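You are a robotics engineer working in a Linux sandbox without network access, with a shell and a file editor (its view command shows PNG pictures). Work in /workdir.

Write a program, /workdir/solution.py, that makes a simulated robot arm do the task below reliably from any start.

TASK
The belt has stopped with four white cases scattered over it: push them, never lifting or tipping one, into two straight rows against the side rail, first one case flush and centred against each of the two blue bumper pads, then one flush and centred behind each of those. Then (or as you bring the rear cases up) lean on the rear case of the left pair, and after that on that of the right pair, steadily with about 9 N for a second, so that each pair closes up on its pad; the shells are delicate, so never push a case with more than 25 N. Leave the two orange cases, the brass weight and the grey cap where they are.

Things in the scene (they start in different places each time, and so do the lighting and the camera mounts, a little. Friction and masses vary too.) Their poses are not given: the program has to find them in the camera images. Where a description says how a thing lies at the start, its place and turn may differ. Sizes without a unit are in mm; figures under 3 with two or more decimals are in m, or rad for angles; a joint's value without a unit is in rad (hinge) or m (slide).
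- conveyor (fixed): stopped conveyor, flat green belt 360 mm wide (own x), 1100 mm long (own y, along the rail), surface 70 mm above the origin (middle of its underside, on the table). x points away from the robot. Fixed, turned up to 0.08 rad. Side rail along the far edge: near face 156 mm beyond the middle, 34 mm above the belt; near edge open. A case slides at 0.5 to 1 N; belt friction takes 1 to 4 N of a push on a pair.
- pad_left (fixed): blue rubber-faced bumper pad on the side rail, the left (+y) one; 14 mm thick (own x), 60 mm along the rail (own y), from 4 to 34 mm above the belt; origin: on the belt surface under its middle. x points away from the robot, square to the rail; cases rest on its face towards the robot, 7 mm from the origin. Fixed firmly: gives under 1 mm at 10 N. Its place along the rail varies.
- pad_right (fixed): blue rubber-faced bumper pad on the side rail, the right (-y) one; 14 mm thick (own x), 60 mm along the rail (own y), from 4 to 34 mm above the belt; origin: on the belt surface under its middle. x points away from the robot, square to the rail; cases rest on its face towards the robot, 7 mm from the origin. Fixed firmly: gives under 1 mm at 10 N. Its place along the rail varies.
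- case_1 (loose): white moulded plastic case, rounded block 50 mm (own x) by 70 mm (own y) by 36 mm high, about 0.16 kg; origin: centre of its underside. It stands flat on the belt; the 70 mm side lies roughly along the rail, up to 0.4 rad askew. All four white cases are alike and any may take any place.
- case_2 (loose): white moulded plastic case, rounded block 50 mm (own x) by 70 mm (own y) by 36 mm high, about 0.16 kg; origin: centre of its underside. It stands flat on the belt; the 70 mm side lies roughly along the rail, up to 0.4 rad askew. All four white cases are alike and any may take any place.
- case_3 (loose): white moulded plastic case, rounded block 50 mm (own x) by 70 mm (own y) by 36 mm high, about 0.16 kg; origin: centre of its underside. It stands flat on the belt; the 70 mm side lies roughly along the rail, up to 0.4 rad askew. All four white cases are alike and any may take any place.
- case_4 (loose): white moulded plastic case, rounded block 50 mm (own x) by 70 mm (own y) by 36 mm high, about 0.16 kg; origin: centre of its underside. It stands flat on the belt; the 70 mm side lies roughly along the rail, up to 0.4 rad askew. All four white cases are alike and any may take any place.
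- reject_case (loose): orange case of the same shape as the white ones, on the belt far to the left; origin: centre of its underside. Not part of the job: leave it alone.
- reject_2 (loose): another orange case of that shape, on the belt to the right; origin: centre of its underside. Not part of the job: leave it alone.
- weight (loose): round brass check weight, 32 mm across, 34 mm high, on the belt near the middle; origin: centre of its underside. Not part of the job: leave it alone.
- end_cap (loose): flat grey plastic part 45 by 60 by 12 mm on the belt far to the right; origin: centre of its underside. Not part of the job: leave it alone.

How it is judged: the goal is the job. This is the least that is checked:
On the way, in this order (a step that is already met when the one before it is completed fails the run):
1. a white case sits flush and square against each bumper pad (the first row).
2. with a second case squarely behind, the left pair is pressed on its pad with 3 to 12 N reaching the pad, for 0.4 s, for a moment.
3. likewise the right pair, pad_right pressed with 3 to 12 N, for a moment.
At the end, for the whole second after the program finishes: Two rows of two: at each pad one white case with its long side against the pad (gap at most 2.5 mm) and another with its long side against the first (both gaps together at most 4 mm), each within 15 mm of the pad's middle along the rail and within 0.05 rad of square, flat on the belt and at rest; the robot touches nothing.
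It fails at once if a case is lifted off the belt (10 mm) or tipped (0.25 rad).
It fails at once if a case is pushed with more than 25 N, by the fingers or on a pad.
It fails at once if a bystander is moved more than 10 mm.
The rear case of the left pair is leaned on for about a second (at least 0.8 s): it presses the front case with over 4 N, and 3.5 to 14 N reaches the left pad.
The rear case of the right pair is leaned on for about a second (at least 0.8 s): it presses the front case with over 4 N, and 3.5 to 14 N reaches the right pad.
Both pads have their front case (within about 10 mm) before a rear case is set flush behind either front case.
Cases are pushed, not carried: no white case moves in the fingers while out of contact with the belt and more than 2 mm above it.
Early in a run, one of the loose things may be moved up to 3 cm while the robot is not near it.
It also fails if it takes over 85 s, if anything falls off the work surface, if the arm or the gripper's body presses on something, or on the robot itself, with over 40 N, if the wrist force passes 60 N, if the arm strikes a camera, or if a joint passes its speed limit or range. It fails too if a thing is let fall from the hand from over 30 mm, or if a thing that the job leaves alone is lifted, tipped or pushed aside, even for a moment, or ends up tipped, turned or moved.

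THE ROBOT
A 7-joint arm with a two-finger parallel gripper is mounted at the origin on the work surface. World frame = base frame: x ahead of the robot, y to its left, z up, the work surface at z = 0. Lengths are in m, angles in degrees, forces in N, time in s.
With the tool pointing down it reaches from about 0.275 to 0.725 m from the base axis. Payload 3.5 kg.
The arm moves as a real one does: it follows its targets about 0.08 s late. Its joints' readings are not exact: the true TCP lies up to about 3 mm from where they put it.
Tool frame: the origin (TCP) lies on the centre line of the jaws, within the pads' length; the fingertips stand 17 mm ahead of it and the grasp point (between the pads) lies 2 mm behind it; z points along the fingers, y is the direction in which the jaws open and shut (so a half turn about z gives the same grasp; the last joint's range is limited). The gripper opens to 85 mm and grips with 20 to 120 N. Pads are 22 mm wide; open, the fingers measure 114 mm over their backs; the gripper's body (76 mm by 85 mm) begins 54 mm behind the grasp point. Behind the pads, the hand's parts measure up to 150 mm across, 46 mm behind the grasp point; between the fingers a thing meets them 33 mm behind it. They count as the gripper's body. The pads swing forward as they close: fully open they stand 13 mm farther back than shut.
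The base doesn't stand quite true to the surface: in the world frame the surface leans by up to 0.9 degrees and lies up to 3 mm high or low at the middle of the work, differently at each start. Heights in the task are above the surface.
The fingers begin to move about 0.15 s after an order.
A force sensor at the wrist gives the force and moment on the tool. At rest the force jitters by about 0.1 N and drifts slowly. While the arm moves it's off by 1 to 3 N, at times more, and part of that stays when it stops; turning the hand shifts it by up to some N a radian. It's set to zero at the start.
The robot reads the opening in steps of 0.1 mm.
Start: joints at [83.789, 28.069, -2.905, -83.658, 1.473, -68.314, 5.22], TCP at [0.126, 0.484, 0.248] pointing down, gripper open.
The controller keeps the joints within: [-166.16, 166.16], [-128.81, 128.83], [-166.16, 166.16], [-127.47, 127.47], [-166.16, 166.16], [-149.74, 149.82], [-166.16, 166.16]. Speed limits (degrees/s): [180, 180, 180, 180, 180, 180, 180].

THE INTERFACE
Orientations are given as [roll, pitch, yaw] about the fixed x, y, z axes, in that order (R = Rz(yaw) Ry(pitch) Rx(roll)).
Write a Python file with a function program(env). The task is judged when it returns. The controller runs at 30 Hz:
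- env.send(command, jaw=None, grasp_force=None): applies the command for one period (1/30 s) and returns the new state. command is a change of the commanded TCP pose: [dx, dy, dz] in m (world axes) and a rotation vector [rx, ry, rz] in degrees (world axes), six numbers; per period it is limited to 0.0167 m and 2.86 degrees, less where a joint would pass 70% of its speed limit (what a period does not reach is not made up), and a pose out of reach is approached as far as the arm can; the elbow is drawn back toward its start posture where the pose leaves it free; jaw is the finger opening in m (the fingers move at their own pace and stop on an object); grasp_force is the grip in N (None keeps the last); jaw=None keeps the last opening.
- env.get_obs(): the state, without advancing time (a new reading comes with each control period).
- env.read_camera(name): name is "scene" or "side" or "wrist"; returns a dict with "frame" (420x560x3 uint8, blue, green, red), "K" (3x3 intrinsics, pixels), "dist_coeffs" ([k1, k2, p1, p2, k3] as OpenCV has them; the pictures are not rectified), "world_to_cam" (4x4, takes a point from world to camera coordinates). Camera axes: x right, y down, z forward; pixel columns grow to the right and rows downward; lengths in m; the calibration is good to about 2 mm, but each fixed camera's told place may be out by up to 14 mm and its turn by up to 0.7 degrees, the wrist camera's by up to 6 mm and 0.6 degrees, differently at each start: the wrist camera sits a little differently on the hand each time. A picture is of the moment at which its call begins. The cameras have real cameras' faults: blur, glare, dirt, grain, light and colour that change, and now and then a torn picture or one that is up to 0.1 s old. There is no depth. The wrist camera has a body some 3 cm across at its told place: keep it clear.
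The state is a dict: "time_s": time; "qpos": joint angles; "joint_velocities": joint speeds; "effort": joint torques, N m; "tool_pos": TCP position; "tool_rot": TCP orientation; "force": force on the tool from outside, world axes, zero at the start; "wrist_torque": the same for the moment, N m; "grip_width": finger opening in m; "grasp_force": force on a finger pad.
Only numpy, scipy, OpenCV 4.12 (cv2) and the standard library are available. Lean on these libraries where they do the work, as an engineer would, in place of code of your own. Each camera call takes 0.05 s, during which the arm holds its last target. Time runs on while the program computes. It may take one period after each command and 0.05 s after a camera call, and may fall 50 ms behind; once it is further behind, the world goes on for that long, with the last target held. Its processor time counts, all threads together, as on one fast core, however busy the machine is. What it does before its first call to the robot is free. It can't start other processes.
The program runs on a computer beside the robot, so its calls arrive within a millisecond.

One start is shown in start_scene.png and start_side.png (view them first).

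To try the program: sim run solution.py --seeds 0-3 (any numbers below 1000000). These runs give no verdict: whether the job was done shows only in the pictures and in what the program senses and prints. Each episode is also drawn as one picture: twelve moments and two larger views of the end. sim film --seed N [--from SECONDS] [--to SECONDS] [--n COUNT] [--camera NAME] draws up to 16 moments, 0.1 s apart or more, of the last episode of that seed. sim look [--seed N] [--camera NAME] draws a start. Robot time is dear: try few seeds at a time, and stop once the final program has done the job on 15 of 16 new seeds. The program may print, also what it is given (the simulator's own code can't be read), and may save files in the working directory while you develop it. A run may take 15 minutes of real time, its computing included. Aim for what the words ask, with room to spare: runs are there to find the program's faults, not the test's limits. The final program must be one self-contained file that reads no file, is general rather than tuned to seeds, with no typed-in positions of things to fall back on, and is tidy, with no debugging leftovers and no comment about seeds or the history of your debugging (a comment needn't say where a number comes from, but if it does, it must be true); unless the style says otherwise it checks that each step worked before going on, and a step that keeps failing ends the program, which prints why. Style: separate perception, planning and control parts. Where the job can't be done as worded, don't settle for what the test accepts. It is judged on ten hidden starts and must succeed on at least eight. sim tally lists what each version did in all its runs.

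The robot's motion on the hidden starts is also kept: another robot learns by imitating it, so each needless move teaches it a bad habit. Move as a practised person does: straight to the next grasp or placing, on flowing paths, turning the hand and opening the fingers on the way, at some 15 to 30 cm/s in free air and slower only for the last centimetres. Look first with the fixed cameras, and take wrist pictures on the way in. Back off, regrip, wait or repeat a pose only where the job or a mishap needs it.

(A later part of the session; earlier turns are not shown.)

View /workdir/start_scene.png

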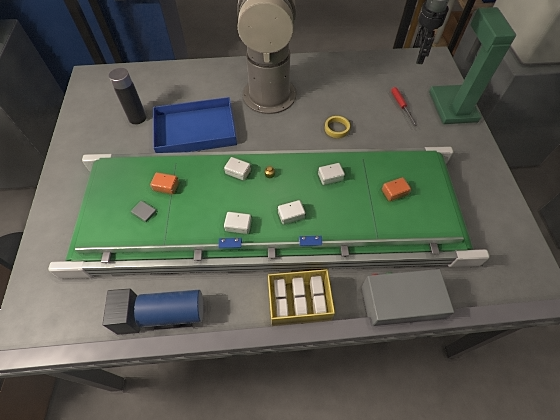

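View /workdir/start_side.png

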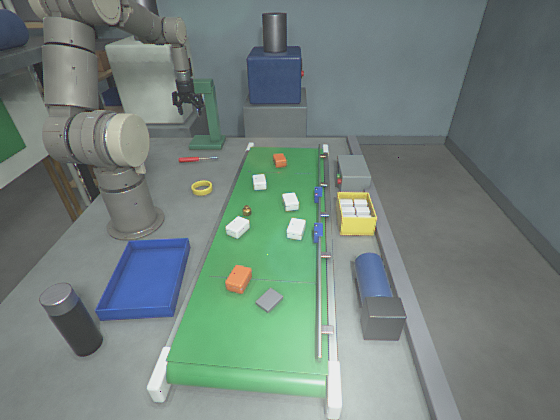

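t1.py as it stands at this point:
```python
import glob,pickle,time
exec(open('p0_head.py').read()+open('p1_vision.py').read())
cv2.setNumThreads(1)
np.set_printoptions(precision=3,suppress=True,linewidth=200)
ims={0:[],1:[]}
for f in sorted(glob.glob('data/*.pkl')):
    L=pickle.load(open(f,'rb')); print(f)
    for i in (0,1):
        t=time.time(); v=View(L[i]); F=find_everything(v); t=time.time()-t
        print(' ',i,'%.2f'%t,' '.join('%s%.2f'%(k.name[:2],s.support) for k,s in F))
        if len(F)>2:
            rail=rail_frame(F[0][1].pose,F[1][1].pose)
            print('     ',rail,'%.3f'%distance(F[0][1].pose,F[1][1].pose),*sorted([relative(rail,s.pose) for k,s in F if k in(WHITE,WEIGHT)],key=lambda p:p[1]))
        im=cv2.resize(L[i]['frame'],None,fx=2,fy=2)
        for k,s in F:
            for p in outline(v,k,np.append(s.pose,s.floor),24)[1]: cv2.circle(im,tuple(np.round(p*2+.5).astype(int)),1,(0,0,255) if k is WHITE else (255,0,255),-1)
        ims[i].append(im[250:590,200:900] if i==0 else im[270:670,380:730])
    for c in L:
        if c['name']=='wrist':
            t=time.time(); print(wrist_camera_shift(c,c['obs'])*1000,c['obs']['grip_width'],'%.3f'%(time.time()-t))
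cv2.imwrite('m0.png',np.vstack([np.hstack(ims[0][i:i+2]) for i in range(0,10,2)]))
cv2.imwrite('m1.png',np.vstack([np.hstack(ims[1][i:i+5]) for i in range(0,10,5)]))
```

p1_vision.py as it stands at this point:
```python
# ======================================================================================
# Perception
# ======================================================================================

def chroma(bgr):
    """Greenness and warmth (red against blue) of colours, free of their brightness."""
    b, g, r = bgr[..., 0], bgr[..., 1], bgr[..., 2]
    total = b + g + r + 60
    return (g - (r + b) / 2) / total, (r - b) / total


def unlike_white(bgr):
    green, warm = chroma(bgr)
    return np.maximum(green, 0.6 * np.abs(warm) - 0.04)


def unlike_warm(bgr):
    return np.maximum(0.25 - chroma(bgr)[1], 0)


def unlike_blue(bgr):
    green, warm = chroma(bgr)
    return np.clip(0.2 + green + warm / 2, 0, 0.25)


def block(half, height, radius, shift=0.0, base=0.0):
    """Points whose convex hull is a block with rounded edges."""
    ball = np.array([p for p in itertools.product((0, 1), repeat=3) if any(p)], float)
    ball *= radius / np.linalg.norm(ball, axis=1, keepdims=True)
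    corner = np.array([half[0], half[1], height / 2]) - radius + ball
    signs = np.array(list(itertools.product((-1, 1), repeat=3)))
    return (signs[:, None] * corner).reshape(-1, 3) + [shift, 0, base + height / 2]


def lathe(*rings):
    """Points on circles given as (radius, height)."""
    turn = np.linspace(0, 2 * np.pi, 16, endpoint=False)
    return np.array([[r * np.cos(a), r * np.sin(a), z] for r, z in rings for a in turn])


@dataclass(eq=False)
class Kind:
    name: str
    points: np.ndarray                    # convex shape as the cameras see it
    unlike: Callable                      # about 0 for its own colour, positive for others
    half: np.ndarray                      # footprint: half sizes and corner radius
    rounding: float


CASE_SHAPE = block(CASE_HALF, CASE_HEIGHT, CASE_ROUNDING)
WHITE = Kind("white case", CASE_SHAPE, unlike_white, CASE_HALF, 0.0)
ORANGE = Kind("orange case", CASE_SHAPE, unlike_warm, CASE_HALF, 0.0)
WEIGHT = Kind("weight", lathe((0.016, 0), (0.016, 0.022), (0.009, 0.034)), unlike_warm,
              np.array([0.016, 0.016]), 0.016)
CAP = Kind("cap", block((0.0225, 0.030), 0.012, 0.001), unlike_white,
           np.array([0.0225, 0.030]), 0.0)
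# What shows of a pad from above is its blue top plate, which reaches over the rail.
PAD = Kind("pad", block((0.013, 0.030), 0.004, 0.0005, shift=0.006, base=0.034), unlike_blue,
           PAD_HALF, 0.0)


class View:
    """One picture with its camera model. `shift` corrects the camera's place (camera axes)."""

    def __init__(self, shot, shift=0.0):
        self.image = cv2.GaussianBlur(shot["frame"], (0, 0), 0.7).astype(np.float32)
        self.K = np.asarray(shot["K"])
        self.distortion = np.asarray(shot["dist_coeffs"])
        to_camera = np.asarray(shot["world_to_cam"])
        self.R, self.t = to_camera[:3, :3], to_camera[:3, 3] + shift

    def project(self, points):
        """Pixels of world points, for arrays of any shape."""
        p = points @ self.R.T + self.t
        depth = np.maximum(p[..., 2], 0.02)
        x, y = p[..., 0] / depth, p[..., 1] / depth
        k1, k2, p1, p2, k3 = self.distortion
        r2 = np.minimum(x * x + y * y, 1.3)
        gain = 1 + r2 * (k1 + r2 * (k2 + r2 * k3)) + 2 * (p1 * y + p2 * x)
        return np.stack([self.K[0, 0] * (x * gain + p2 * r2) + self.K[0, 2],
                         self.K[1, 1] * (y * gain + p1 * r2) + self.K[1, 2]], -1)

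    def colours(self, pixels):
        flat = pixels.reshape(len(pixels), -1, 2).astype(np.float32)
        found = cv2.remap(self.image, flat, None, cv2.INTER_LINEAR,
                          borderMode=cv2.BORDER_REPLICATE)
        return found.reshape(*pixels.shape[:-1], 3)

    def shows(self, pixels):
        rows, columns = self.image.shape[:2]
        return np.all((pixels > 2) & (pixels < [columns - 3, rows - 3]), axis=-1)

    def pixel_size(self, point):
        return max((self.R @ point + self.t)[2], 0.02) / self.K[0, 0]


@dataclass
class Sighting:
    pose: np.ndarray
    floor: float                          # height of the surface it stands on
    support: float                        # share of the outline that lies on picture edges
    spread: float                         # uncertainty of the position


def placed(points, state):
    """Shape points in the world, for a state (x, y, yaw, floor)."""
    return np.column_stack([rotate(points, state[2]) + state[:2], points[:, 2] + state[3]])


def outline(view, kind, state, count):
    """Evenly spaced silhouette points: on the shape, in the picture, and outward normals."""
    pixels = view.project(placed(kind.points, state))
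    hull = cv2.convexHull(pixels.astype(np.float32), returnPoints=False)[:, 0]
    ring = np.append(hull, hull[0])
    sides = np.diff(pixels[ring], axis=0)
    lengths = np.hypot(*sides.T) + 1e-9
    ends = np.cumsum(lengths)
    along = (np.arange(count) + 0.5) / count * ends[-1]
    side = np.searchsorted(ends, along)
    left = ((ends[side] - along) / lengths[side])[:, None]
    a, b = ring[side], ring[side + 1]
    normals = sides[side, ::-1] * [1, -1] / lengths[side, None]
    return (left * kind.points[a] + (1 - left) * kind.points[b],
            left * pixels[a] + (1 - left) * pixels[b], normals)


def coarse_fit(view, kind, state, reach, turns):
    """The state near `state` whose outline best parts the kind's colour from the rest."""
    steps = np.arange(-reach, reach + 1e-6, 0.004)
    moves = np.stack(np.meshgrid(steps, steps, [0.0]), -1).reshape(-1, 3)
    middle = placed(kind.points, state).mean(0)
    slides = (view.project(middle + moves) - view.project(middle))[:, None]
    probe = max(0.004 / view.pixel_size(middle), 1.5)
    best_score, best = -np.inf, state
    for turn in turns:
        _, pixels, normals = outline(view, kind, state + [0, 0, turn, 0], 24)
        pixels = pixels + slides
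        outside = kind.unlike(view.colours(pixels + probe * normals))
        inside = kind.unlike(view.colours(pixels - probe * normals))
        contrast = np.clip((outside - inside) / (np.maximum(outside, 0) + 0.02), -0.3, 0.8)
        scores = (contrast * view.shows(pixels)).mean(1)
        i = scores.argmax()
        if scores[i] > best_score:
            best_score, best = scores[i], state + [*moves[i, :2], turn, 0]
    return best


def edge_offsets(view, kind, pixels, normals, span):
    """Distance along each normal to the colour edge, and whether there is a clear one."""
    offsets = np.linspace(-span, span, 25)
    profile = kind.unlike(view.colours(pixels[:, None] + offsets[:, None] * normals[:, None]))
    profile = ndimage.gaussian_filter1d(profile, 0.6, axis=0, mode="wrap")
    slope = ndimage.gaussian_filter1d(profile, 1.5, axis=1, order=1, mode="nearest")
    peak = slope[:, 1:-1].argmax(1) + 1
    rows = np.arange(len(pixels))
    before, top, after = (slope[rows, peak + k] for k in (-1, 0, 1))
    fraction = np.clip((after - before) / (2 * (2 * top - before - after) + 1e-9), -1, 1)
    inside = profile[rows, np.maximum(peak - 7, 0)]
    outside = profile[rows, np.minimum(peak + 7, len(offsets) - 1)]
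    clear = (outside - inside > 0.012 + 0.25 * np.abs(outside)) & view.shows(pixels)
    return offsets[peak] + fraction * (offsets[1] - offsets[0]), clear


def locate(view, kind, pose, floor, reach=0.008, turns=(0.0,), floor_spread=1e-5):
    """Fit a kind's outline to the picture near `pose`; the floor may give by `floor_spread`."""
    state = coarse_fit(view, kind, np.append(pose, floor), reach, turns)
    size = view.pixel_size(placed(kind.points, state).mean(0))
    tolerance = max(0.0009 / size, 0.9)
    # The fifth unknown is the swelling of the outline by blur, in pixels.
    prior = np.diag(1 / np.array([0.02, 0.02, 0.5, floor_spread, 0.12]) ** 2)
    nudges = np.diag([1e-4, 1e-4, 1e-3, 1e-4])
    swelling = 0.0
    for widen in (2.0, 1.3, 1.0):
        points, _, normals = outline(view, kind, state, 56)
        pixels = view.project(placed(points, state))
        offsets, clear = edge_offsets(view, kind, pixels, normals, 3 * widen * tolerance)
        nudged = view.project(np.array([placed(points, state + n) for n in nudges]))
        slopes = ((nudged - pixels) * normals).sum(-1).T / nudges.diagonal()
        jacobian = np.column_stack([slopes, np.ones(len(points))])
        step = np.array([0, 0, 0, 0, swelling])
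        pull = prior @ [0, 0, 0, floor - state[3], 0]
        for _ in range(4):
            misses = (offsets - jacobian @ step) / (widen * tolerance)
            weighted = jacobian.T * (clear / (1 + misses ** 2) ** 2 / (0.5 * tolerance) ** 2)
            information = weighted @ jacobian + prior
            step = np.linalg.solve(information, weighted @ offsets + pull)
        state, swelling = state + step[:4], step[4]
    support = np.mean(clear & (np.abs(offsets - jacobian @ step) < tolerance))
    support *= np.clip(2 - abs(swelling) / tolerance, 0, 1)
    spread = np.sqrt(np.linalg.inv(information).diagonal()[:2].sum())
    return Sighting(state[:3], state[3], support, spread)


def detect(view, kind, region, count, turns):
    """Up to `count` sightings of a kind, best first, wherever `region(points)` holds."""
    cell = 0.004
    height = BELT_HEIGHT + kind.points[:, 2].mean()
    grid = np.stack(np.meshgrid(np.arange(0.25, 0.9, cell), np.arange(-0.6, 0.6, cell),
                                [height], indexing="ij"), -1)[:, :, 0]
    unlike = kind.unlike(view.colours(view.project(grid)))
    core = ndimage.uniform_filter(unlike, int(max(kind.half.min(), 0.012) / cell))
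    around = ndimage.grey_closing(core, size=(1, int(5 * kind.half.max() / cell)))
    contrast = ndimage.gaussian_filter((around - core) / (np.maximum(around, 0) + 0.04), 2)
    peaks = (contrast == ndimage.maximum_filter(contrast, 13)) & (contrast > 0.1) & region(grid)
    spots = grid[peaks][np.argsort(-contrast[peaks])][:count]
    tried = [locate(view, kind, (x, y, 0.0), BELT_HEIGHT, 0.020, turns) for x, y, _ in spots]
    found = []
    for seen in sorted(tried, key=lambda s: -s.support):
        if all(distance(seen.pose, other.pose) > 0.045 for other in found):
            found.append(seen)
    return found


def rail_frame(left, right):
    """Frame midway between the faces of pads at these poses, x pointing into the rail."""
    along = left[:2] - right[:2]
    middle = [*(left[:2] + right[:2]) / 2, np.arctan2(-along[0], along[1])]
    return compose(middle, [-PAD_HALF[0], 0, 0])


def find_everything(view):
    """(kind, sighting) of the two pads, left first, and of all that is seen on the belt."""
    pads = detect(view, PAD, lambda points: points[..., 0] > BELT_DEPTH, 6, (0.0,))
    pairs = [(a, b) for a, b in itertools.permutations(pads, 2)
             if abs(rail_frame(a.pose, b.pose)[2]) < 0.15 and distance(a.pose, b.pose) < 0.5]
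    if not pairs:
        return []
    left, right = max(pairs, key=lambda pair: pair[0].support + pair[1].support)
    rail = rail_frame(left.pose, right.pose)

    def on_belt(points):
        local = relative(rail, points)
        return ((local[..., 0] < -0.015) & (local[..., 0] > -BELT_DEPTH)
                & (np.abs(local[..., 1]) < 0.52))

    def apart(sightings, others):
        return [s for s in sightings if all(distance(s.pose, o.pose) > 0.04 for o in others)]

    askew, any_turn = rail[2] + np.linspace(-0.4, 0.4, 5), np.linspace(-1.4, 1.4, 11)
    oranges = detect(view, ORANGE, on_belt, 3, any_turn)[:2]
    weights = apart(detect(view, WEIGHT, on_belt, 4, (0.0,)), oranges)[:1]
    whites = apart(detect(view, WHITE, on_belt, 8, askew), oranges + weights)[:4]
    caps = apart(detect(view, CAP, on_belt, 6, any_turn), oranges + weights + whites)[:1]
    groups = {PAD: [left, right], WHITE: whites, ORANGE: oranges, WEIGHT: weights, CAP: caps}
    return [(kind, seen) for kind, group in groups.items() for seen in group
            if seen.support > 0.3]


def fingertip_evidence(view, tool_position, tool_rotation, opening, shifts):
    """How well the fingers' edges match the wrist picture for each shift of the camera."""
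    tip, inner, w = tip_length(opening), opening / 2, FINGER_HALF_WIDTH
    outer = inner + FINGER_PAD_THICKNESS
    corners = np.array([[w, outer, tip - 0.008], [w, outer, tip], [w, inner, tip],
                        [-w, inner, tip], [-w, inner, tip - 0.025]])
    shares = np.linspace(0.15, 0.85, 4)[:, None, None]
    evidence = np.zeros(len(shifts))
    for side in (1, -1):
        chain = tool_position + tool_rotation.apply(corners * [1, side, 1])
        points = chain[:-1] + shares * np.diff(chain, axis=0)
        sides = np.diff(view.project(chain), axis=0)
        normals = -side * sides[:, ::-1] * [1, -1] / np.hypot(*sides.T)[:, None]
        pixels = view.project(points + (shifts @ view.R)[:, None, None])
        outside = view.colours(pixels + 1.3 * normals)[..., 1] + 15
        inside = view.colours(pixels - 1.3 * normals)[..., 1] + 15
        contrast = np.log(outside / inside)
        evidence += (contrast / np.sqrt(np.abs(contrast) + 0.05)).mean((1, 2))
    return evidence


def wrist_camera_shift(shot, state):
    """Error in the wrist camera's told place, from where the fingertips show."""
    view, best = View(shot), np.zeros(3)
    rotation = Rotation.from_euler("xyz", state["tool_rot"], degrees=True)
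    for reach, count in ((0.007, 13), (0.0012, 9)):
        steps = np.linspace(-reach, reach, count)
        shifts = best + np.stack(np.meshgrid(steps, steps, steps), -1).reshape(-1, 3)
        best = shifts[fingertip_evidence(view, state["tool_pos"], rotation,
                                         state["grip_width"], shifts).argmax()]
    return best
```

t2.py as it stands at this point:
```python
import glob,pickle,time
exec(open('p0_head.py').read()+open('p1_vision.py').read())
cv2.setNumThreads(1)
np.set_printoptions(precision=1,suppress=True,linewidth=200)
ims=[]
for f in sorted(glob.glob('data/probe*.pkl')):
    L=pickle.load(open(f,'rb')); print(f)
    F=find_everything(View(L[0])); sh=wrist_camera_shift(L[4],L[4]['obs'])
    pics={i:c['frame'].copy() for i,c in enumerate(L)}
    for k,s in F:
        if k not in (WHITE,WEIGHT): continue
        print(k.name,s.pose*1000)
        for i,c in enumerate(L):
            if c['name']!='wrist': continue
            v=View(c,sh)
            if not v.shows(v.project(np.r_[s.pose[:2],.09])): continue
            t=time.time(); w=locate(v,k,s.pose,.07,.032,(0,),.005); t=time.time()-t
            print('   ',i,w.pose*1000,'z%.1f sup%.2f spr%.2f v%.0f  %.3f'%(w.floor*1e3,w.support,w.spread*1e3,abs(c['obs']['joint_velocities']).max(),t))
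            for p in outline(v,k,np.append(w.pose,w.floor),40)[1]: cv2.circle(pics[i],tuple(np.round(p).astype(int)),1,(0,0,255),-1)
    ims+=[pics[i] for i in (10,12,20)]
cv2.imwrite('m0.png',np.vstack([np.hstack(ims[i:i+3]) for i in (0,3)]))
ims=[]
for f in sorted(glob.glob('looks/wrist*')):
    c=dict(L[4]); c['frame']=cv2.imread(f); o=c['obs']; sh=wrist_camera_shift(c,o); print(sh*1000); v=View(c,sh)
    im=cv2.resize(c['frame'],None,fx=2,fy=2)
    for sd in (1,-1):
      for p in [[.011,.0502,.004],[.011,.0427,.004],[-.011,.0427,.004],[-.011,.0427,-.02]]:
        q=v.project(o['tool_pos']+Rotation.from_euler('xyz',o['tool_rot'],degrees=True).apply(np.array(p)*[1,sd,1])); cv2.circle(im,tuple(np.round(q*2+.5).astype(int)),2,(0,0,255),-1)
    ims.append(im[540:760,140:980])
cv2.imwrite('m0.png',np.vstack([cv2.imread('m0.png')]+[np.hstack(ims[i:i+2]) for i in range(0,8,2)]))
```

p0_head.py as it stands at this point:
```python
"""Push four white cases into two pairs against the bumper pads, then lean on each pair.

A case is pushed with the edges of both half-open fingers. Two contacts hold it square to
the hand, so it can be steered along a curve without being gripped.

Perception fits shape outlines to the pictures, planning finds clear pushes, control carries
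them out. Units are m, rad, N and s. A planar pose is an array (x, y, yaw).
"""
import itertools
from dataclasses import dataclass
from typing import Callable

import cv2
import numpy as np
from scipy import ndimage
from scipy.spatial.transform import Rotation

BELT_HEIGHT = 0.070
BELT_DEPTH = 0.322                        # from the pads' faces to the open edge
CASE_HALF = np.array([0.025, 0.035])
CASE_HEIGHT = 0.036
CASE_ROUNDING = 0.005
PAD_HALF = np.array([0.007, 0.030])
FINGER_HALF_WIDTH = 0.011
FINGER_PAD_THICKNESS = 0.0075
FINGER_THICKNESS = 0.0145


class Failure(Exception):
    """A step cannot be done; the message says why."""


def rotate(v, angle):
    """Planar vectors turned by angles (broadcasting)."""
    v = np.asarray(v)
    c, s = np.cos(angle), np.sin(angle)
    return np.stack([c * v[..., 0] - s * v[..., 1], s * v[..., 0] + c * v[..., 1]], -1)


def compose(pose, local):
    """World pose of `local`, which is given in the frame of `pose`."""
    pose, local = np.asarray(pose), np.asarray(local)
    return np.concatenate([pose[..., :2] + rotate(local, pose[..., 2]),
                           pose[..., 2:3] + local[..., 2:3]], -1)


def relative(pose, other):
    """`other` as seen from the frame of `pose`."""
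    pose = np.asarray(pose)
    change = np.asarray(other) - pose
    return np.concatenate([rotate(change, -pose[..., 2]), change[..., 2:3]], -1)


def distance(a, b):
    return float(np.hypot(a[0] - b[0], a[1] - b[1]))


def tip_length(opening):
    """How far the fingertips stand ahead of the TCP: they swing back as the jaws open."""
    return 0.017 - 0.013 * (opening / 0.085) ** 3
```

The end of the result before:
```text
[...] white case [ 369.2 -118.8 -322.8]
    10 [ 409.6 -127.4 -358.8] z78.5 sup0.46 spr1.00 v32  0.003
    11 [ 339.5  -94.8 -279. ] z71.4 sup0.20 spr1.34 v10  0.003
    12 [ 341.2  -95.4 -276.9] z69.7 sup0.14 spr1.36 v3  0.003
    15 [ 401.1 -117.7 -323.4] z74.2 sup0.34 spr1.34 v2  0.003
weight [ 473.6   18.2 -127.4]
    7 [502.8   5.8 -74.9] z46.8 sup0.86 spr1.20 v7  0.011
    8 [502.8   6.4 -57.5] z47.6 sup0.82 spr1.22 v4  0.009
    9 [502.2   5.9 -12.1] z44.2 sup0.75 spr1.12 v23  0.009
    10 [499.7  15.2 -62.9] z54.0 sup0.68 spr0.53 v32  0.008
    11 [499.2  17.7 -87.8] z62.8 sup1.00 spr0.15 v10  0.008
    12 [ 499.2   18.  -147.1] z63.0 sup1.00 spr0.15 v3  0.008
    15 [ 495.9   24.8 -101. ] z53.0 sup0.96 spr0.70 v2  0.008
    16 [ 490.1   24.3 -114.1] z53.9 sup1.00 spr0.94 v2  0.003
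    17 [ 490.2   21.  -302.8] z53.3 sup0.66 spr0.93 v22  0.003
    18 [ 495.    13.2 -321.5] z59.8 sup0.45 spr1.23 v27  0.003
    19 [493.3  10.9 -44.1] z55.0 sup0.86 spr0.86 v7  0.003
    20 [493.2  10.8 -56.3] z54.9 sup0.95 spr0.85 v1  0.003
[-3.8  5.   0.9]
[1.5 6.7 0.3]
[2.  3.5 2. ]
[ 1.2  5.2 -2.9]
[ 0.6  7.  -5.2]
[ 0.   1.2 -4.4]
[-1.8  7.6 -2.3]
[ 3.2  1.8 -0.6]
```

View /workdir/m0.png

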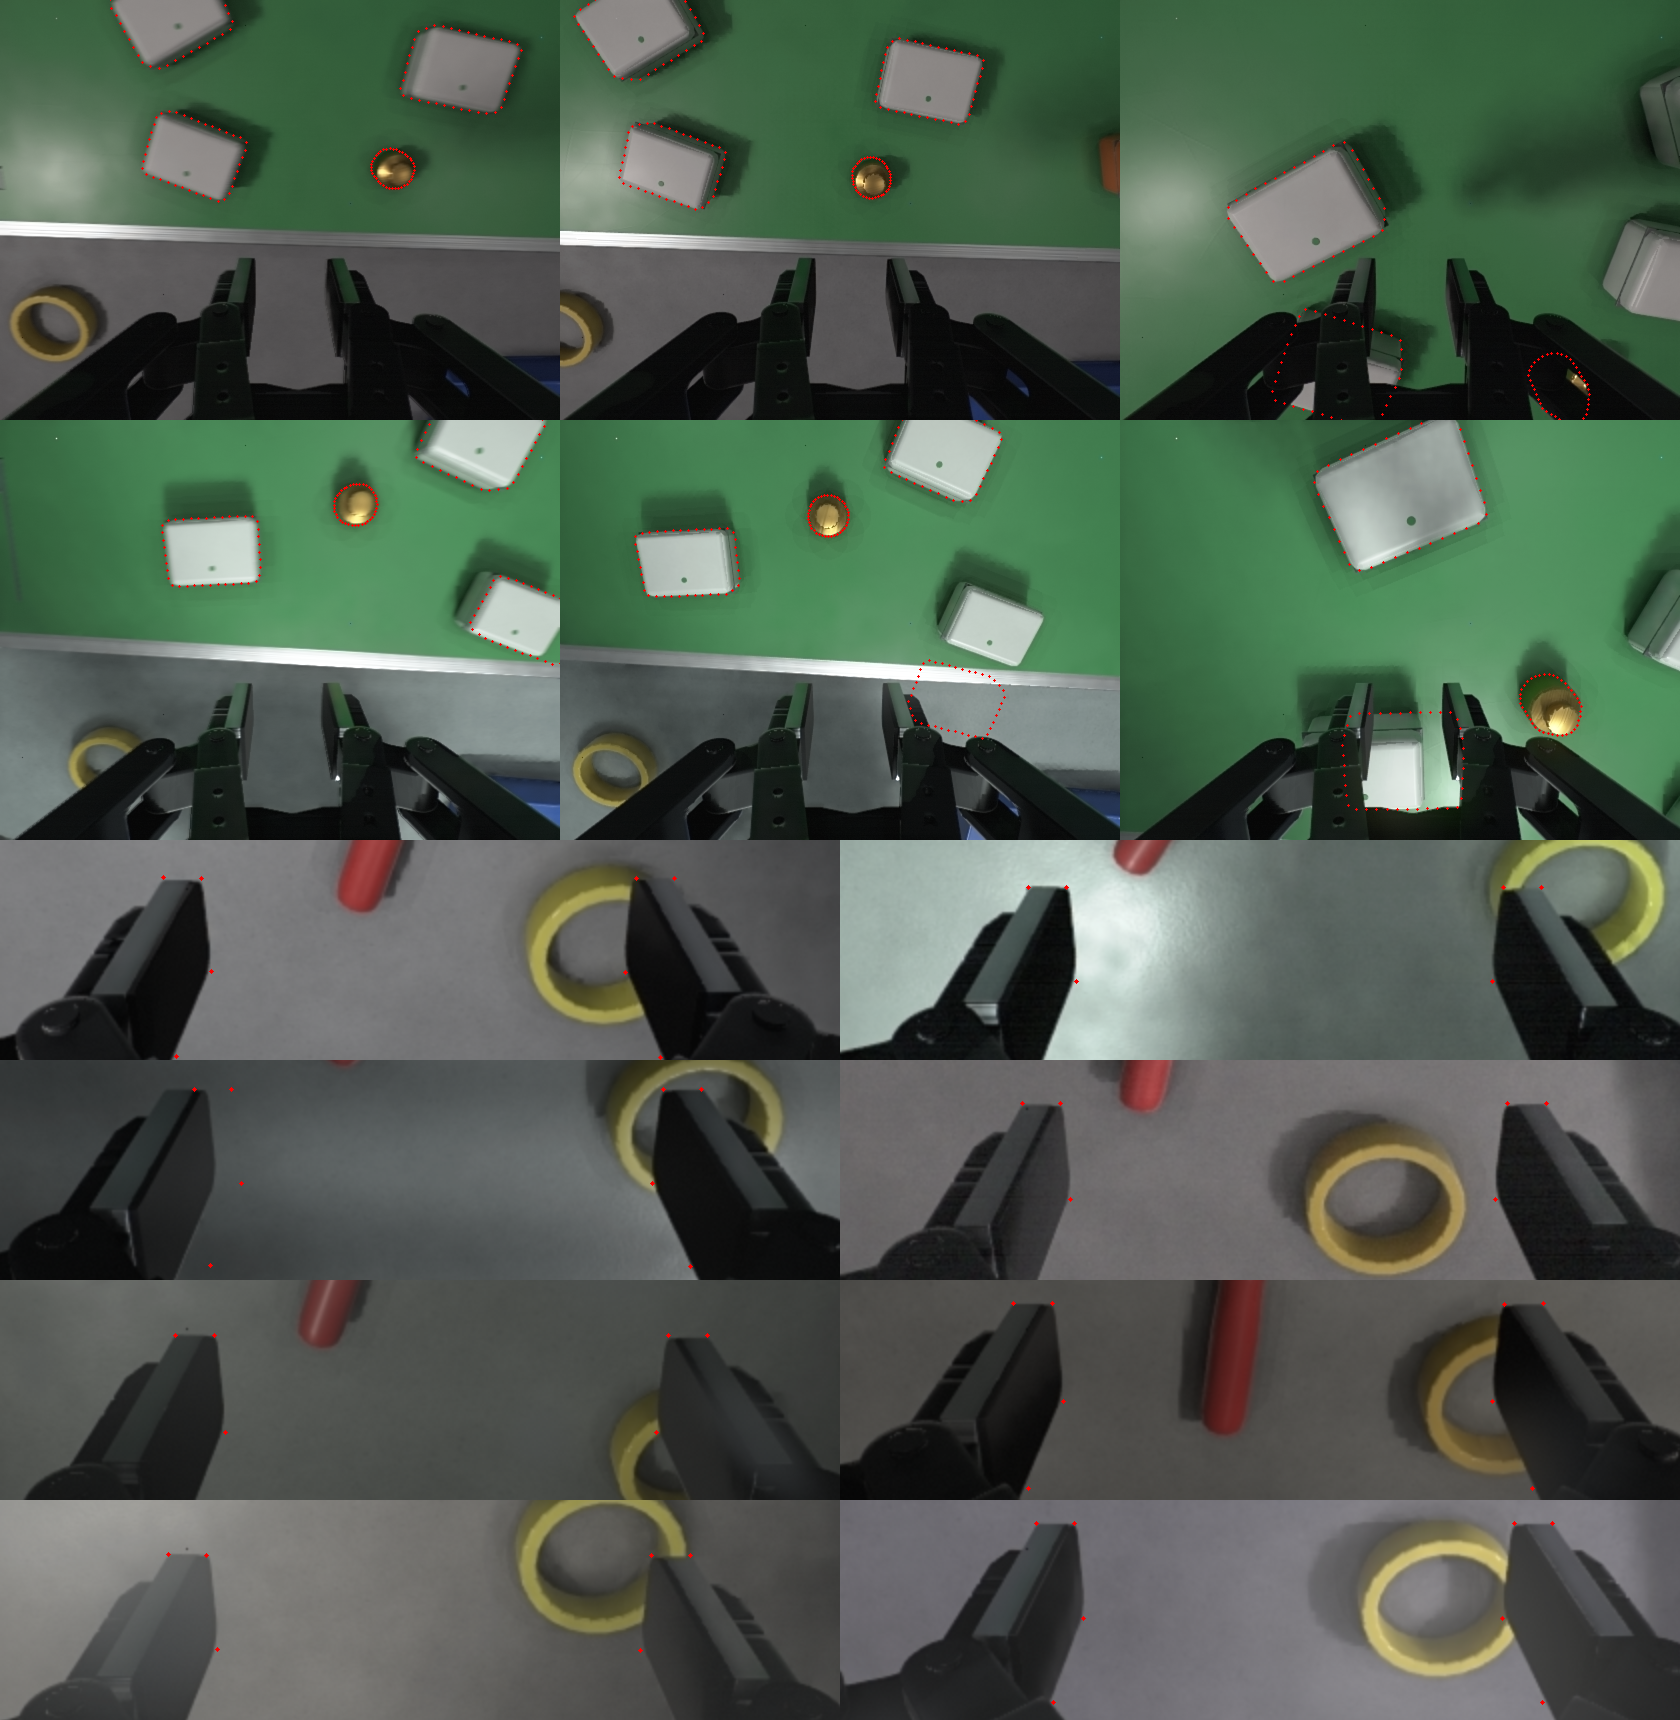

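```bash
cd /workdir; python3 - <<'E'
s=open('p1_vision.py').read()
s=s.replace('''    def on_belt(points):
        local = relative(rail, points)
        return ((local[..., 0] < -0.015) & (local[..., 0] > -BELT_DEPTH)
                & (np.abs(local[..., 1]) < 0.52))
''','''    found = [(PAD, left), (PAD, right)]

    def free_belt(points):
        local = relative(rail, points)
        free = ((local[..., 0] < -0.015) & (local[..., 0] > -BELT_DEPTH)
                & (np.abs(local[..., 1]) < 0.52))
        for _, seen in found:
            free &= np.linalg.norm(points[..., :2] - seen.pose[:2], axis=-1) > 0.04
        return free
''').replace("right.pose)\n\n    found","right.pose)\n    found")
a=s.index('    def apart('); b=s.index('def fingertip_evidence')
s=s[:a]+'''    askew, any_turn = rail[2] + np.linspace(-0.5, 0.5, 5), np.linspace(-1.4, 1.4, 11)
    for kind, count, turns in ((ORANGE, 2, any_turn), (WEIGHT, 1, (0.0,)), (WHITE, 4, askew),
                               (CAP, 1, any_turn)):
        sightings = detect(view, kind, free_belt, 2 * count + 1, turns)[:count]
        found += [(kind, seen) for seen in sightings if seen.support > 0.3]
    return found


def fingertip_evidence(view, state, shifts, probe):
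    """How well the fingers' edges match a wrist picture, for each shift of the camera."""
    rotation = Rotation.from_euler("xyz", state["tool_rot"], degrees=True)
    tip, inner, w = tip_length(state["grip_width"]), state["grip_width"] / 2, FINGER_HALF_WIDTH
    outer = inner + FINGER_PAD_THICKNESS
    corners = np.array([[w, outer, tip - 0.008], [w, outer, tip], [w, inner, tip],
                        [-w, inner, tip], [-w, inner, tip - 0.025]])
    shares = np.linspace(0.2, 0.8, 3)[:, None, None]
    evidence = np.zeros(len(shifts))
    for side in (1, -1):
        chain = state["tool_pos"] + rotation.apply(corners * [1, side, 1])
        points = chain[:-1] + shares * np.diff(chain, axis=0)
        sides = np.diff(view.project(chain), axis=0)
        normals = -side * sides[:, ::-1] * [1, -1] / np.hypot(*sides.T)[:, None]
        pixels = view.project(points + (shifts @ view.R)[:, None, None])
        outside = view.colours(pixels + probe * normals)[..., 1] + 15
        inside = view.colours(pixels - probe * normals)[..., 1] + 15
        contrast = np.log(outside / inside)
        evidence += (contrast / np.sqrt(np.abs(contrast) + 0.05)).mean((1, 2))
    return evidence


def wrist_camera_shift(pictures):
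    """Error in the wrist camera's told place, from (view, arm state) pairs."""
    best = np.zeros(3)
    for reach, count, probe in ((0.009, 10, 3.5), (0.003, 7, 2.0), (0.001, 7, 1.3)):
        steps = np.linspace(-reach, reach, count)
        shifts = best + np.stack(np.meshgrid(steps, steps, steps), -1).reshape(-1, 3)
        best = shifts[sum(fingertip_evidence(*p, shifts, probe) for p in pictures).argmax()]
    return best


'''
s=s.replace("lathe((0.016, 0), (0.016, 0.022), (0.009, 0.034))","lathe((0.015, 0.002), (0.015, 0.020), (0.008, 0.033))")
open('p1_vision.py','w').write(s)
for f in ('t1.py','t2.py'):
    t=open(f).read()
    t=t.replace("wrist_camera_shift(c,c['obs'])","wrist_camera_shift([(View(c),c['obs'])])").replace("wrist_camera_shift(L[4],L[4]['obs'])","wrist_camera_shift([(View(L[4]),L[4]['obs'])])").replace("wrist_camera_shift(c,o)","wrist_camera_shift([(View(c),o)])")
    open(f,'w').write(t)
E
OMP_NUM_THREADS=1 python3 t2.py | tail -8;  OMP_NUM_THREADS=1 python3 t1.py | grep ' pa'
cat > p3_plan.py <<'E'
# ======================================================================================
# Planning
# ======================================================================================

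MAX_SLANT = 0.45          # tangent of the angle between a case's travel and the push
GYRATION = 0.034          # effective radius of the belt's friction under a case
RUN_IN = 0.007            # straight end of the push into a place
CURVE_SAMPLES = np.linspace(0, 1, 15)


@dataclass(frozen=True)
class Face:
    """A side of a case to push on."""
    turn: float           # hand's yaw less the case's
    depth: float          # from the side to the case's middle
    opening: float

    def hand(self, case_pose, standoff=0.0, aside=0.0):
        """Pose of the hand at this side."""
        behind = self.depth + FINGER_HALF_WIDTH + standoff
        return compose(case_pose + np.array([0, 0, self.turn]), [-behind, -aside, 0])


REAR = Face(0.0, CASE_HALF[0], 0.038)
ENDS = (Face(np.pi / 2, CASE_HALF[1], 0.022), Face(-np.pi / 2, CASE_HALF[1], 0.022))


@dataclass(frozen=True)
class Limits:
    """What a push may ask for."""
    strain: float         # share of the slant and turn that the fingers are trusted with
    finger_room: float
    case_room: float
    off_centre: float


ROOMY = Limits(1.0, 0.005, 0.006, 0.0)
TIGHT = Limits(1.15, 0.003, 0.003, 0.004)


@dataclass
class Stroke:
    """One unbroken push."""
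    face: Face
    path: np.ndarray      # poses of the case
    standoff: float       # gap between fingers and case as the hand comes down
    seats: bool           # whether it goes on into the case's place
    cost: float


def separation(poses, half, obstacle):
    """Gap (never overstated) between boxes at `poses` and an obstacle (kind, pose)."""
    kind, pose = obstacle
    local = relative(poses, pose)
    if kind.rounding:
        outside = np.maximum(np.abs(local[..., :2]) - half, 0)
        return np.linalg.norm(outside, axis=-1) - kind.rounding
    c, s = np.abs(np.cos(local[..., 2:])), np.abs(np.sin(local[..., 2:]))
    own = np.abs(local[..., :2]) - half - c * kind.half - s * kind.half[::-1]
    other = np.abs(rotate(local, -local[..., 2])) - kind.half - c * half - s * half[::-1]
    return np.maximum(own, other).max(-1)


class Surroundings:
    """The rail and the things (kind, pose) that one case has to keep clear of."""

    def __init__(self, rail, obstacles):
        self.rail, self.obstacles = rail, obstacles

    def room(self, poses, half):
        """Gap round boxes at `poses`; bystanders are given a wider berth."""
        local = relative(self.rail, poses)
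        reach = np.abs(np.cos(local[..., 2])) * half[0] + np.abs(np.sin(local[..., 2])) * half[1]
        room = -local[..., 0] - reach
        for kind, pose in self.obstacles:
            near = np.hypot(poses[..., 0] - pose[0], poses[..., 1] - pose[1]) < 0.11
            berth = 0.0 if kind is WHITE else 0.002
            room[near] = np.minimum(room[near], separation(poses[near], half, (kind, pose)) - berth)
        return room

    def finger_room(self, face, case_poses, standoff=0.0):
        half = np.array([FINGER_HALF_WIDTH, FINGER_THICKNESS / 2])
        fingers = [face.hand(case_poses, standoff, side * (face.opening / 2 + half[1]))
                   for side in (1, -1)]
        return self.room(np.array(fingers), half).min(0)

    def entry(self, face, pose, limits):
        """Standoff at which the fingers can come down beside a case; None if there is none."""
        standoffs = np.arange(0.003, 0.0105, 0.001)
        shifted = face.hand(pose)[None, 2]
        backed = pose - standoffs[:, None] * np.append(rotate([1.0, 0.0], shifted), 0)
        room = np.minimum(self.finger_room(face, backed), standoffs)
        return standoffs[room.argmax()] if room.max() >= limits.finger_room - 1e-9 else None

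    def crowding(self, face, paths, limits):
        """Cost of passing close to things, infinite for paths that are not clear."""
        case, fingers = self.room(paths, CASE_HALF), self.finger_room(face, paths).min(-1)
        needed = np.minimum(limits.case_room, case[:, 0] - 0.001)
        on_belt = relative(self.rail, paths[:, -1])[:, 0] > 0.04 - BELT_DEPTH
        clear = (case.min(-1) >= needed) & (fingers >= limits.finger_room) & on_belt
        closeness = np.maximum(0.015 - case, 0).mean(-1) * 10 + np.maximum(0.012 - fingers, 0) * 3
        return np.where(clear, closeness, np.inf)


def strain(face, slant, curvature):
    """How near a motion is to the case slipping on the fingers or pivoting on one of them."""
    load_offset = GYRATION ** 2 * curvature / np.cos(slant) + face.depth * np.tan(slant)
    share = np.maximum(np.abs(np.tan(slant)) / MAX_SLANT,
                       np.abs(load_offset) / (face.opening / 2 + 0.002))
    return np.where(np.abs(slant) < 1, share, np.inf)


def trace(starts, headings, courses, lengths):
    """Paths from `starts`, given the case's heading and its course at each sample."""
    steps = np.exp(0.5j * (courses[:, 1:] + courses[:, :-1])) * np.diff(CURVE_SAMPLES)
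    points = np.pad(np.cumsum(steps, -1), ((0, 0), (1, 0))) * lengths[:, None]
    return np.stack([starts[..., :1] + points.real, starts[..., 1:2] + points.imag, headings], -1)


def seating_curves(starts, place, limits, keep):
    """The `keep` easiest curves from each start to the run-in: start numbers, paths, costs."""
    t = CURVE_SAMPLES
    swing, drift = (g.reshape(-1, 1) for g in np.meshgrid(np.linspace(-0.8, 0.8, 17),
                                                          np.linspace(-0.6, 0.6, 5)))
    local = relative(place, starts)
    chord = (np.maximum(-RUN_IN - local[:, 0], 1e-4)
             + 1j * (np.clip(local[:, 1], -limits.off_centre, limits.off_centre) - local[:, 1]))
    headings = local[:, 2, None, None] * (1 - t) + swing * 4 * t * (1 - t)
    courses = headings + drift * (t - 0.5)
    reached = np.exp(0.5j * (courses[..., 1:] + courses[..., :-1])).mean(-1)
    stretch = chord[:, None] / reached
    courses += np.angle(stretch)[..., None]
    lengths = np.abs(stretch)
    curvature = np.gradient(headings, t, axis=-1) / lengths[..., None]
    worst = strain(REAR, courses - headings, curvature).max(-1)
    costs = np.where(worst <= limits.strain, lengths + 0.1 * worst ** 2 + 0.02 * abs(swing.T), np.inf)
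    best = np.argsort(costs, -1)[:, :keep]
    i, rank = np.nonzero(np.isfinite(np.take_along_axis(costs, best, -1)))
    j = best[i, rank]
    paths = trace(local[i], headings[i, j], courses[i, j], lengths[i, j])
    return i, compose(place, paths), costs[i, j]


def seating_stroke(pose, place, around, limits):
    """The best single push of a case into its place, or None."""
    standoff = around.entry(REAR, pose, limits)
    if standoff is None:
        return None
    local = relative(place, pose)
    if local[0] > -2 * RUN_IN and abs(local[1]) < 0.007 and abs(local[2]) < 0.2:
        squared = compose(place, [local[0] + 0.001, local[1], 0])
        return Stroke(REAR, np.linspace(pose, squared, len(CURVE_SAMPLES)), standoff, True, 0.0)
    _, paths, costs = seating_curves(pose[None], place, limits, 40)
    costs = costs + around.crowding(REAR, paths, limits)
    if not np.isfinite(costs).any():
        return None
    return Stroke(REAR, paths[costs.argmin()], standoff, True, costs.min())


def clear_arcs(pose, face, around, limits):
    """A fan of arcs along which a case can be pushed on one face: paths and costs."""
    length, slant, bend = (g.ravel() for g in np.meshgrid(
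        np.geomspace(0.01, 0.18, 16), np.linspace(-0.36, 0.36, 7), np.linspace(-15, 15, 7)))
    worst = strain(face, slant, bend)
    ok = (worst <= limits.strain) & (np.abs(pose[2] + bend * length - around.rail[2]) < 0.7)
    headings = pose[2] + (bend * length)[ok, None] * CURVE_SAMPLES
    paths = trace(pose, headings, headings + face.turn + slant[ok, None], length[ok])
    costs = length[ok] + 0.06 * worst[ok] ** 2 + around.crowding(face, paths, limits)
    return paths[np.isfinite(costs)], costs[np.isfinite(costs)]


def lining_up_stroke(pose, place, face, around, limits):
    """The best push on `face` after which a single push seats the case, or None."""
    standoff = around.entry(face, pose, limits)
    if standoff is None:
        return None
    arcs, costs = clear_arcs(pose, face, around, limits)
    ends = relative(place, arcs[:, -1])
    useful = ((np.abs(ends[:, 1]) < np.maximum(-0.7 * ends[:, 0], 0.003))
              & (around.finger_room(REAR, arcs[:, -1], 0.006) >= limits.finger_room + 0.002))
    arcs, costs, ends = arcs[useful], costs[useful], ends[useful]
    in_line = (ends[:, 0] > -1.5 * RUN_IN) & (np.abs(ends[:, 1:]) < [0.003, 0.1]).all(-1)
    onward = np.where(in_line, 0.1 + np.abs(ends[:, 1:]) @ [10, 0.5], np.inf)
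    i, curves, curve_costs = seating_curves(arcs[:, -1], place, ROOMY, 1)
    onward[i] = np.minimum(onward[i], curve_costs + around.crowding(REAR, curves, limits))
    costs = costs + onward + 0.25
    if not np.isfinite(costs).any():
        return None
    return Stroke(face, arcs[costs.argmin()], standoff, False, costs.min())


def next_stroke(pose, place, around, faces=(REAR, *ENDS)):
    """The first stroke of the best way to a place, or None if the way is blocked."""
    for limits in (ROOMY, TIGHT):
        if REAR in faces:
            for off_centre in (0.0, TIGHT.off_centre / 2, limits.off_centre):
                stroke = seating_stroke(pose, place, around, replace(limits, off_centre=off_centre))
                if stroke:
                    return stroke
        strokes = [lining_up_stroke(pose, place, face, around, limits)
                   for face in faces if face in ENDS]
        if any(strokes):
            return min(filter(None, strokes), key=lambda s: s.cost)
    return None


class Layout:
    """Where everything stands, now or after planned pushes."""

    def __init__(self, rail, poses):
        self.rail, self.poses = rail, poses

    def around(self, case):
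        return Surroundings(self.rail, [(thing.kind, pose) for thing, pose in self.poses.items()
                                        if thing is not case])

    def after(self, case, pose):
        return Layout(self.rail, {**self.poses, case: pose})


def schedules(layout, cases, places):
    """Ways to give the free cases to the free places, as (case, place name) lists."""
    front = [name for name in places if name.row == "front"]
    rear = [name for name in places if name.row == "rear"]

    def spread(order):
        return sum(distance(layout.poses[c], places[n]) ** 2 for c, n in zip(order, places))

    for order in sorted(itertools.permutations(cases), key=spread)[:4]:
        owner = dict(zip(places, order))
        yield [[(owner[name], name) for name in (*first, *rear)]
               for first in itertools.permutations(front)]


def schedule_cost(layout, schedule, places, hand):
    total = 0.0
    for case, name in schedule:
        stroke = next_stroke(layout.poses[case], places[name], layout.around(case))
        if stroke is None:
            return np.inf
        total += stroke.cost + 0.5 * distance(hand, stroke.path[0]) - 20 * stroke.standoff
        layout, hand = layout.after(case, places[name]), places[name]
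    return total


def plan_schedule(layout, cases, places, hand):
    """A workable order of (case, place name), or None."""
    for options in schedules(layout, cases, places):
        costs = [schedule_cost(layout, option, places, hand) for option in options]
        if np.isfinite(min(costs)):
            return options[int(np.argmin(costs))]
    return None


def plan_making_room(layout, cases):
    """(case, stroke) that best loosens a jam in which no schedule works, or None."""
    best_gain, best = 0.002, None
    for case, face in itertools.product(cases, (REAR, *ENDS)):
        around, pose = layout.around(case), layout.poses[case]
        standoff = around.entry(face, pose, TIGHT)
        arcs, costs = clear_arcs(pose, face, around, TIGHT)
        if standoff is None or not len(arcs):
            continue
        room = np.minimum(around.room(arcs[:, [0, -1]], CASE_HALF), 0.04)
        gains = room[:, 1] - room[:, 0] - 0.05 * costs
        if gains.max() > best_gain:
            best_gain = gains.max()
            best = case, Stroke(face, arcs[gains.argmax()], standoff, False, 0.0)
    return best


E
sed -i 's/^from dataclasses import dataclass/from collections import namedtuple\nfrom dataclasses import dataclass, field, replace/' p0_head.py
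cat > t3.py <<'E'
import time,collections,sys
exec(open('p0_head.py').read()+open('p1_vision.py').read()+open('p3_plan.py').read())
Place=namedtuple('Place','row side')
class T:
    def __init__(s,k): s.kind=k
def gen(r):
    U=r.uniform
    while 1:
        L=[(WHITE,[U(-.155,-.055),s*U(.04,.15),U(-.5,.5)]) for s in (1,-1)]+[(WHITE,[U(-.28,-.18),s*U(.06,.175),U(-.5,.5)]) for s in (1,-1)]
        L+=[(WEIGHT,[U(-.27,-.14),U(-.045,.04),0]),(ORANGE,[U(-.26,-.18),U(-.34,-.25),U(-.6,.6)])]
        L=[(k,np.array(p)) for k,p in L]
        if all(separation(a[1],CASE_HALF,b)>.012 for a,b in itertools.permutations(L,2) if a[0] is WHITE): return L
st=collections.Counter(); ts=[]; ims=[]
for seed in range(300):
    r=np.random.default_rng(seed); lay=Layout(np.zeros(3),{T(k):p for k,p in gen(r)}); l0=lay
    places={Place(row,s):np.array([u,v,0]) for row,u in(('front',-.025),('rear',-.075)) for s,v in(('left',.1),('right',-.1))}
    cases=[t for t in lay.poses if t.kind is WHITE]; n=0; S=[]
    for k in range(4):
        t=time.time(); sch=plan_schedule(lay,cases,places,[-.5,.5]); ts.append(time.time()-t)
        if sch: break
        m=plan_making_room(lay,cases)
        if not m: break
        st['room']+=1; S.append(m[1]); lay=lay.after(m[0],m[1].path[-1])
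    ok=bool(sch)
    for c,nm in sch or []:
        for k in range(4):
            s=next_stroke(lay.poses[c],places[nm],lay.around(c))
            if s is None: ok=False;st['late']+=1;break
            S.append(s); st['tight']+=s.standoff<.0049
            if s.seats: break
            lay=lay.after(c,s.path[-1]+r.normal(size=3)*[.0015,.0015,.02])
        lay=lay.after(c,places[nm])
    st[len(S) if ok else 'fail']+=1
    if not ok or seed<6 or len(S)>7:
        im=np.full((330,500,3),255 if ok else 200,np.uint8)
        def box(p,h,c): 
            q=rotate(np.array([[1,1],[1,-1],[-1,-1],[-1,1]])*h,p[2])+p[:2]; cv2.polylines(im,[np.int32(np.c_[230-q[:,1]*1e3,-q[:,0]*1e3])],True,c)
        for s in S:
            for p in s.path[::2]: box(p,CASE_HALF,(200,220,150) if s.seats else (150,200,255))
            box(s.face.hand(s.path[0],s.standoff),[.011,s.face.opening/2+.0145],(0,0,255))
        for t,p in l0.poses.items(): box(p,t.kind.half,(0,0,0))
        ims.append(im)
print(st,np.percentile(ts,[50,90,100]))
ims=(ims+[ims[0]*0]*12)[:12]
cv2.imwrite('m.png',np.vstack([np.hstack(ims[i:i+3]) for i in range(0,12,3)]))
E
OMP_NUM_THREADS=1 python3 t3.py
```

View /workdir/m.png

```text
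[-4.  5.  1.]
[1.3 6.7 0.7]
[-0.7  1.7 -6.7]
[ 1.   5.3 -2.7]
[ 0.3  7.  -5. ]
[ 0.   1.  -4.3]
[-1.7  7.7 -2.3]
[ 3.3  1.7 -0.3]
  0 0.32 pa1.00 pa1.00 or0.98 or0.93 we0.91 wh1.00 wh1.00 wh1.00 wh0.98 ca0.98
  1 0.26 pa0.79 pa0.80 or0.86 we0.75 wh0.98 wh0.93 wh0.70 wh0.57 ca1.00
  0 0.23 pa0.96 pa0.93 or0.96 or0.95 we0.79 wh0.91 wh0.88 wh0.59 wh0.43 ca1.00
  1 0.28 pa0.91 pa0.84 or1.00 or0.98 we1.00 wh1.00 wh0.93 wh0.93 wh0.86 ca1.00
  0 0.22 pa0.98 pa0.96 or1.00 or0.93 we0.98 wh1.00 wh0.98 wh0.91 wh0.84 ca0.96
  1 0.28 pa0.93 pa0.91 or1.00 or1.00 we0.96 wh1.00 wh1.00 wh0.98 wh0.95 ca1.00
  0 0.21 pa0.88 pa0.91 or0.96 or0.95 we0.71 wh0.80 wh0.75 wh0.66 wh0.62 ca1.00
  1 0.27 pa0.95 pa0.98 or1.00 or0.96 we0.95 wh1.00 wh1.00 wh0.95 wh0.89 ca1.00
  0 0.24 pa0.82 pa0.95 or0.98 or0.57 we1.00 wh1.00 wh0.62 wh0.62 wh0.46 ca0.96
  1 0.18 pa0.86 pa0.84 or1.00 or0.89 we0.86 wh1.00 wh1.00 wh1.00 wh0.91 ca0.98
  0 0.22 pa1.00 pa0.98 or0.96 or0.89 we0.96 wh1.00 wh1.00 wh1.00 wh1.00 ca0.98
  1 0.29 pa0.55 pa0.39 or1.00 or0.89 we0.77 wh1.00 wh1.00 wh1.00 wh0.91 ca1.00
  0 0.28 pa0.91 pa0.98 or0.98 or0.96 we0.95 wh1.00 wh1.00 wh0.96 wh0.95 ca1.00
  1 0.25 pa0.82 pa0.93 or1.00 or0.45 we0.41 wh1.00 wh1.00 wh0.68 wh0.66 ca1.00
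  0 0.30 pa1.00 pa1.00 or1.00 or0.95 we1.00 wh1.00 wh1.00 wh1.00 wh0.95 ca1.00
  1 0.26 pa0.79 pa0.68 or0.95 or0.91 we1.00 wh1.00 wh1.00 wh1.00 wh1.00 ca1.00
  0 0.23 pa0.95 pa0.96 or1.00 or0.86 we1.00 wh1.00 wh1.00 wh1.00 wh1.00 ca1.00
  1 0.25 pa0.86 pa1.00 or1.00 or1.00 we0.98 wh1.00 wh1.00 wh1.00 wh1.00 ca0.89
  0 0.26 pa0.96 pa0.93 or0.98 or0.34 we0.96 wh1.00 wh1.00 wh1.00 wh0.98 ca0.98
  1 0.26 pa0.91 pa0.93 or1.00 or0.64 we0.95 wh1.00 wh0.96 wh0.93 wh0.62 ca1.00
Counter({5: 141, 4: 95, 6: 51, 7: 13, 'room': 6, 'tight': np.int64(2)}) [0.12217116 0.30573416 1.968683  ]
```

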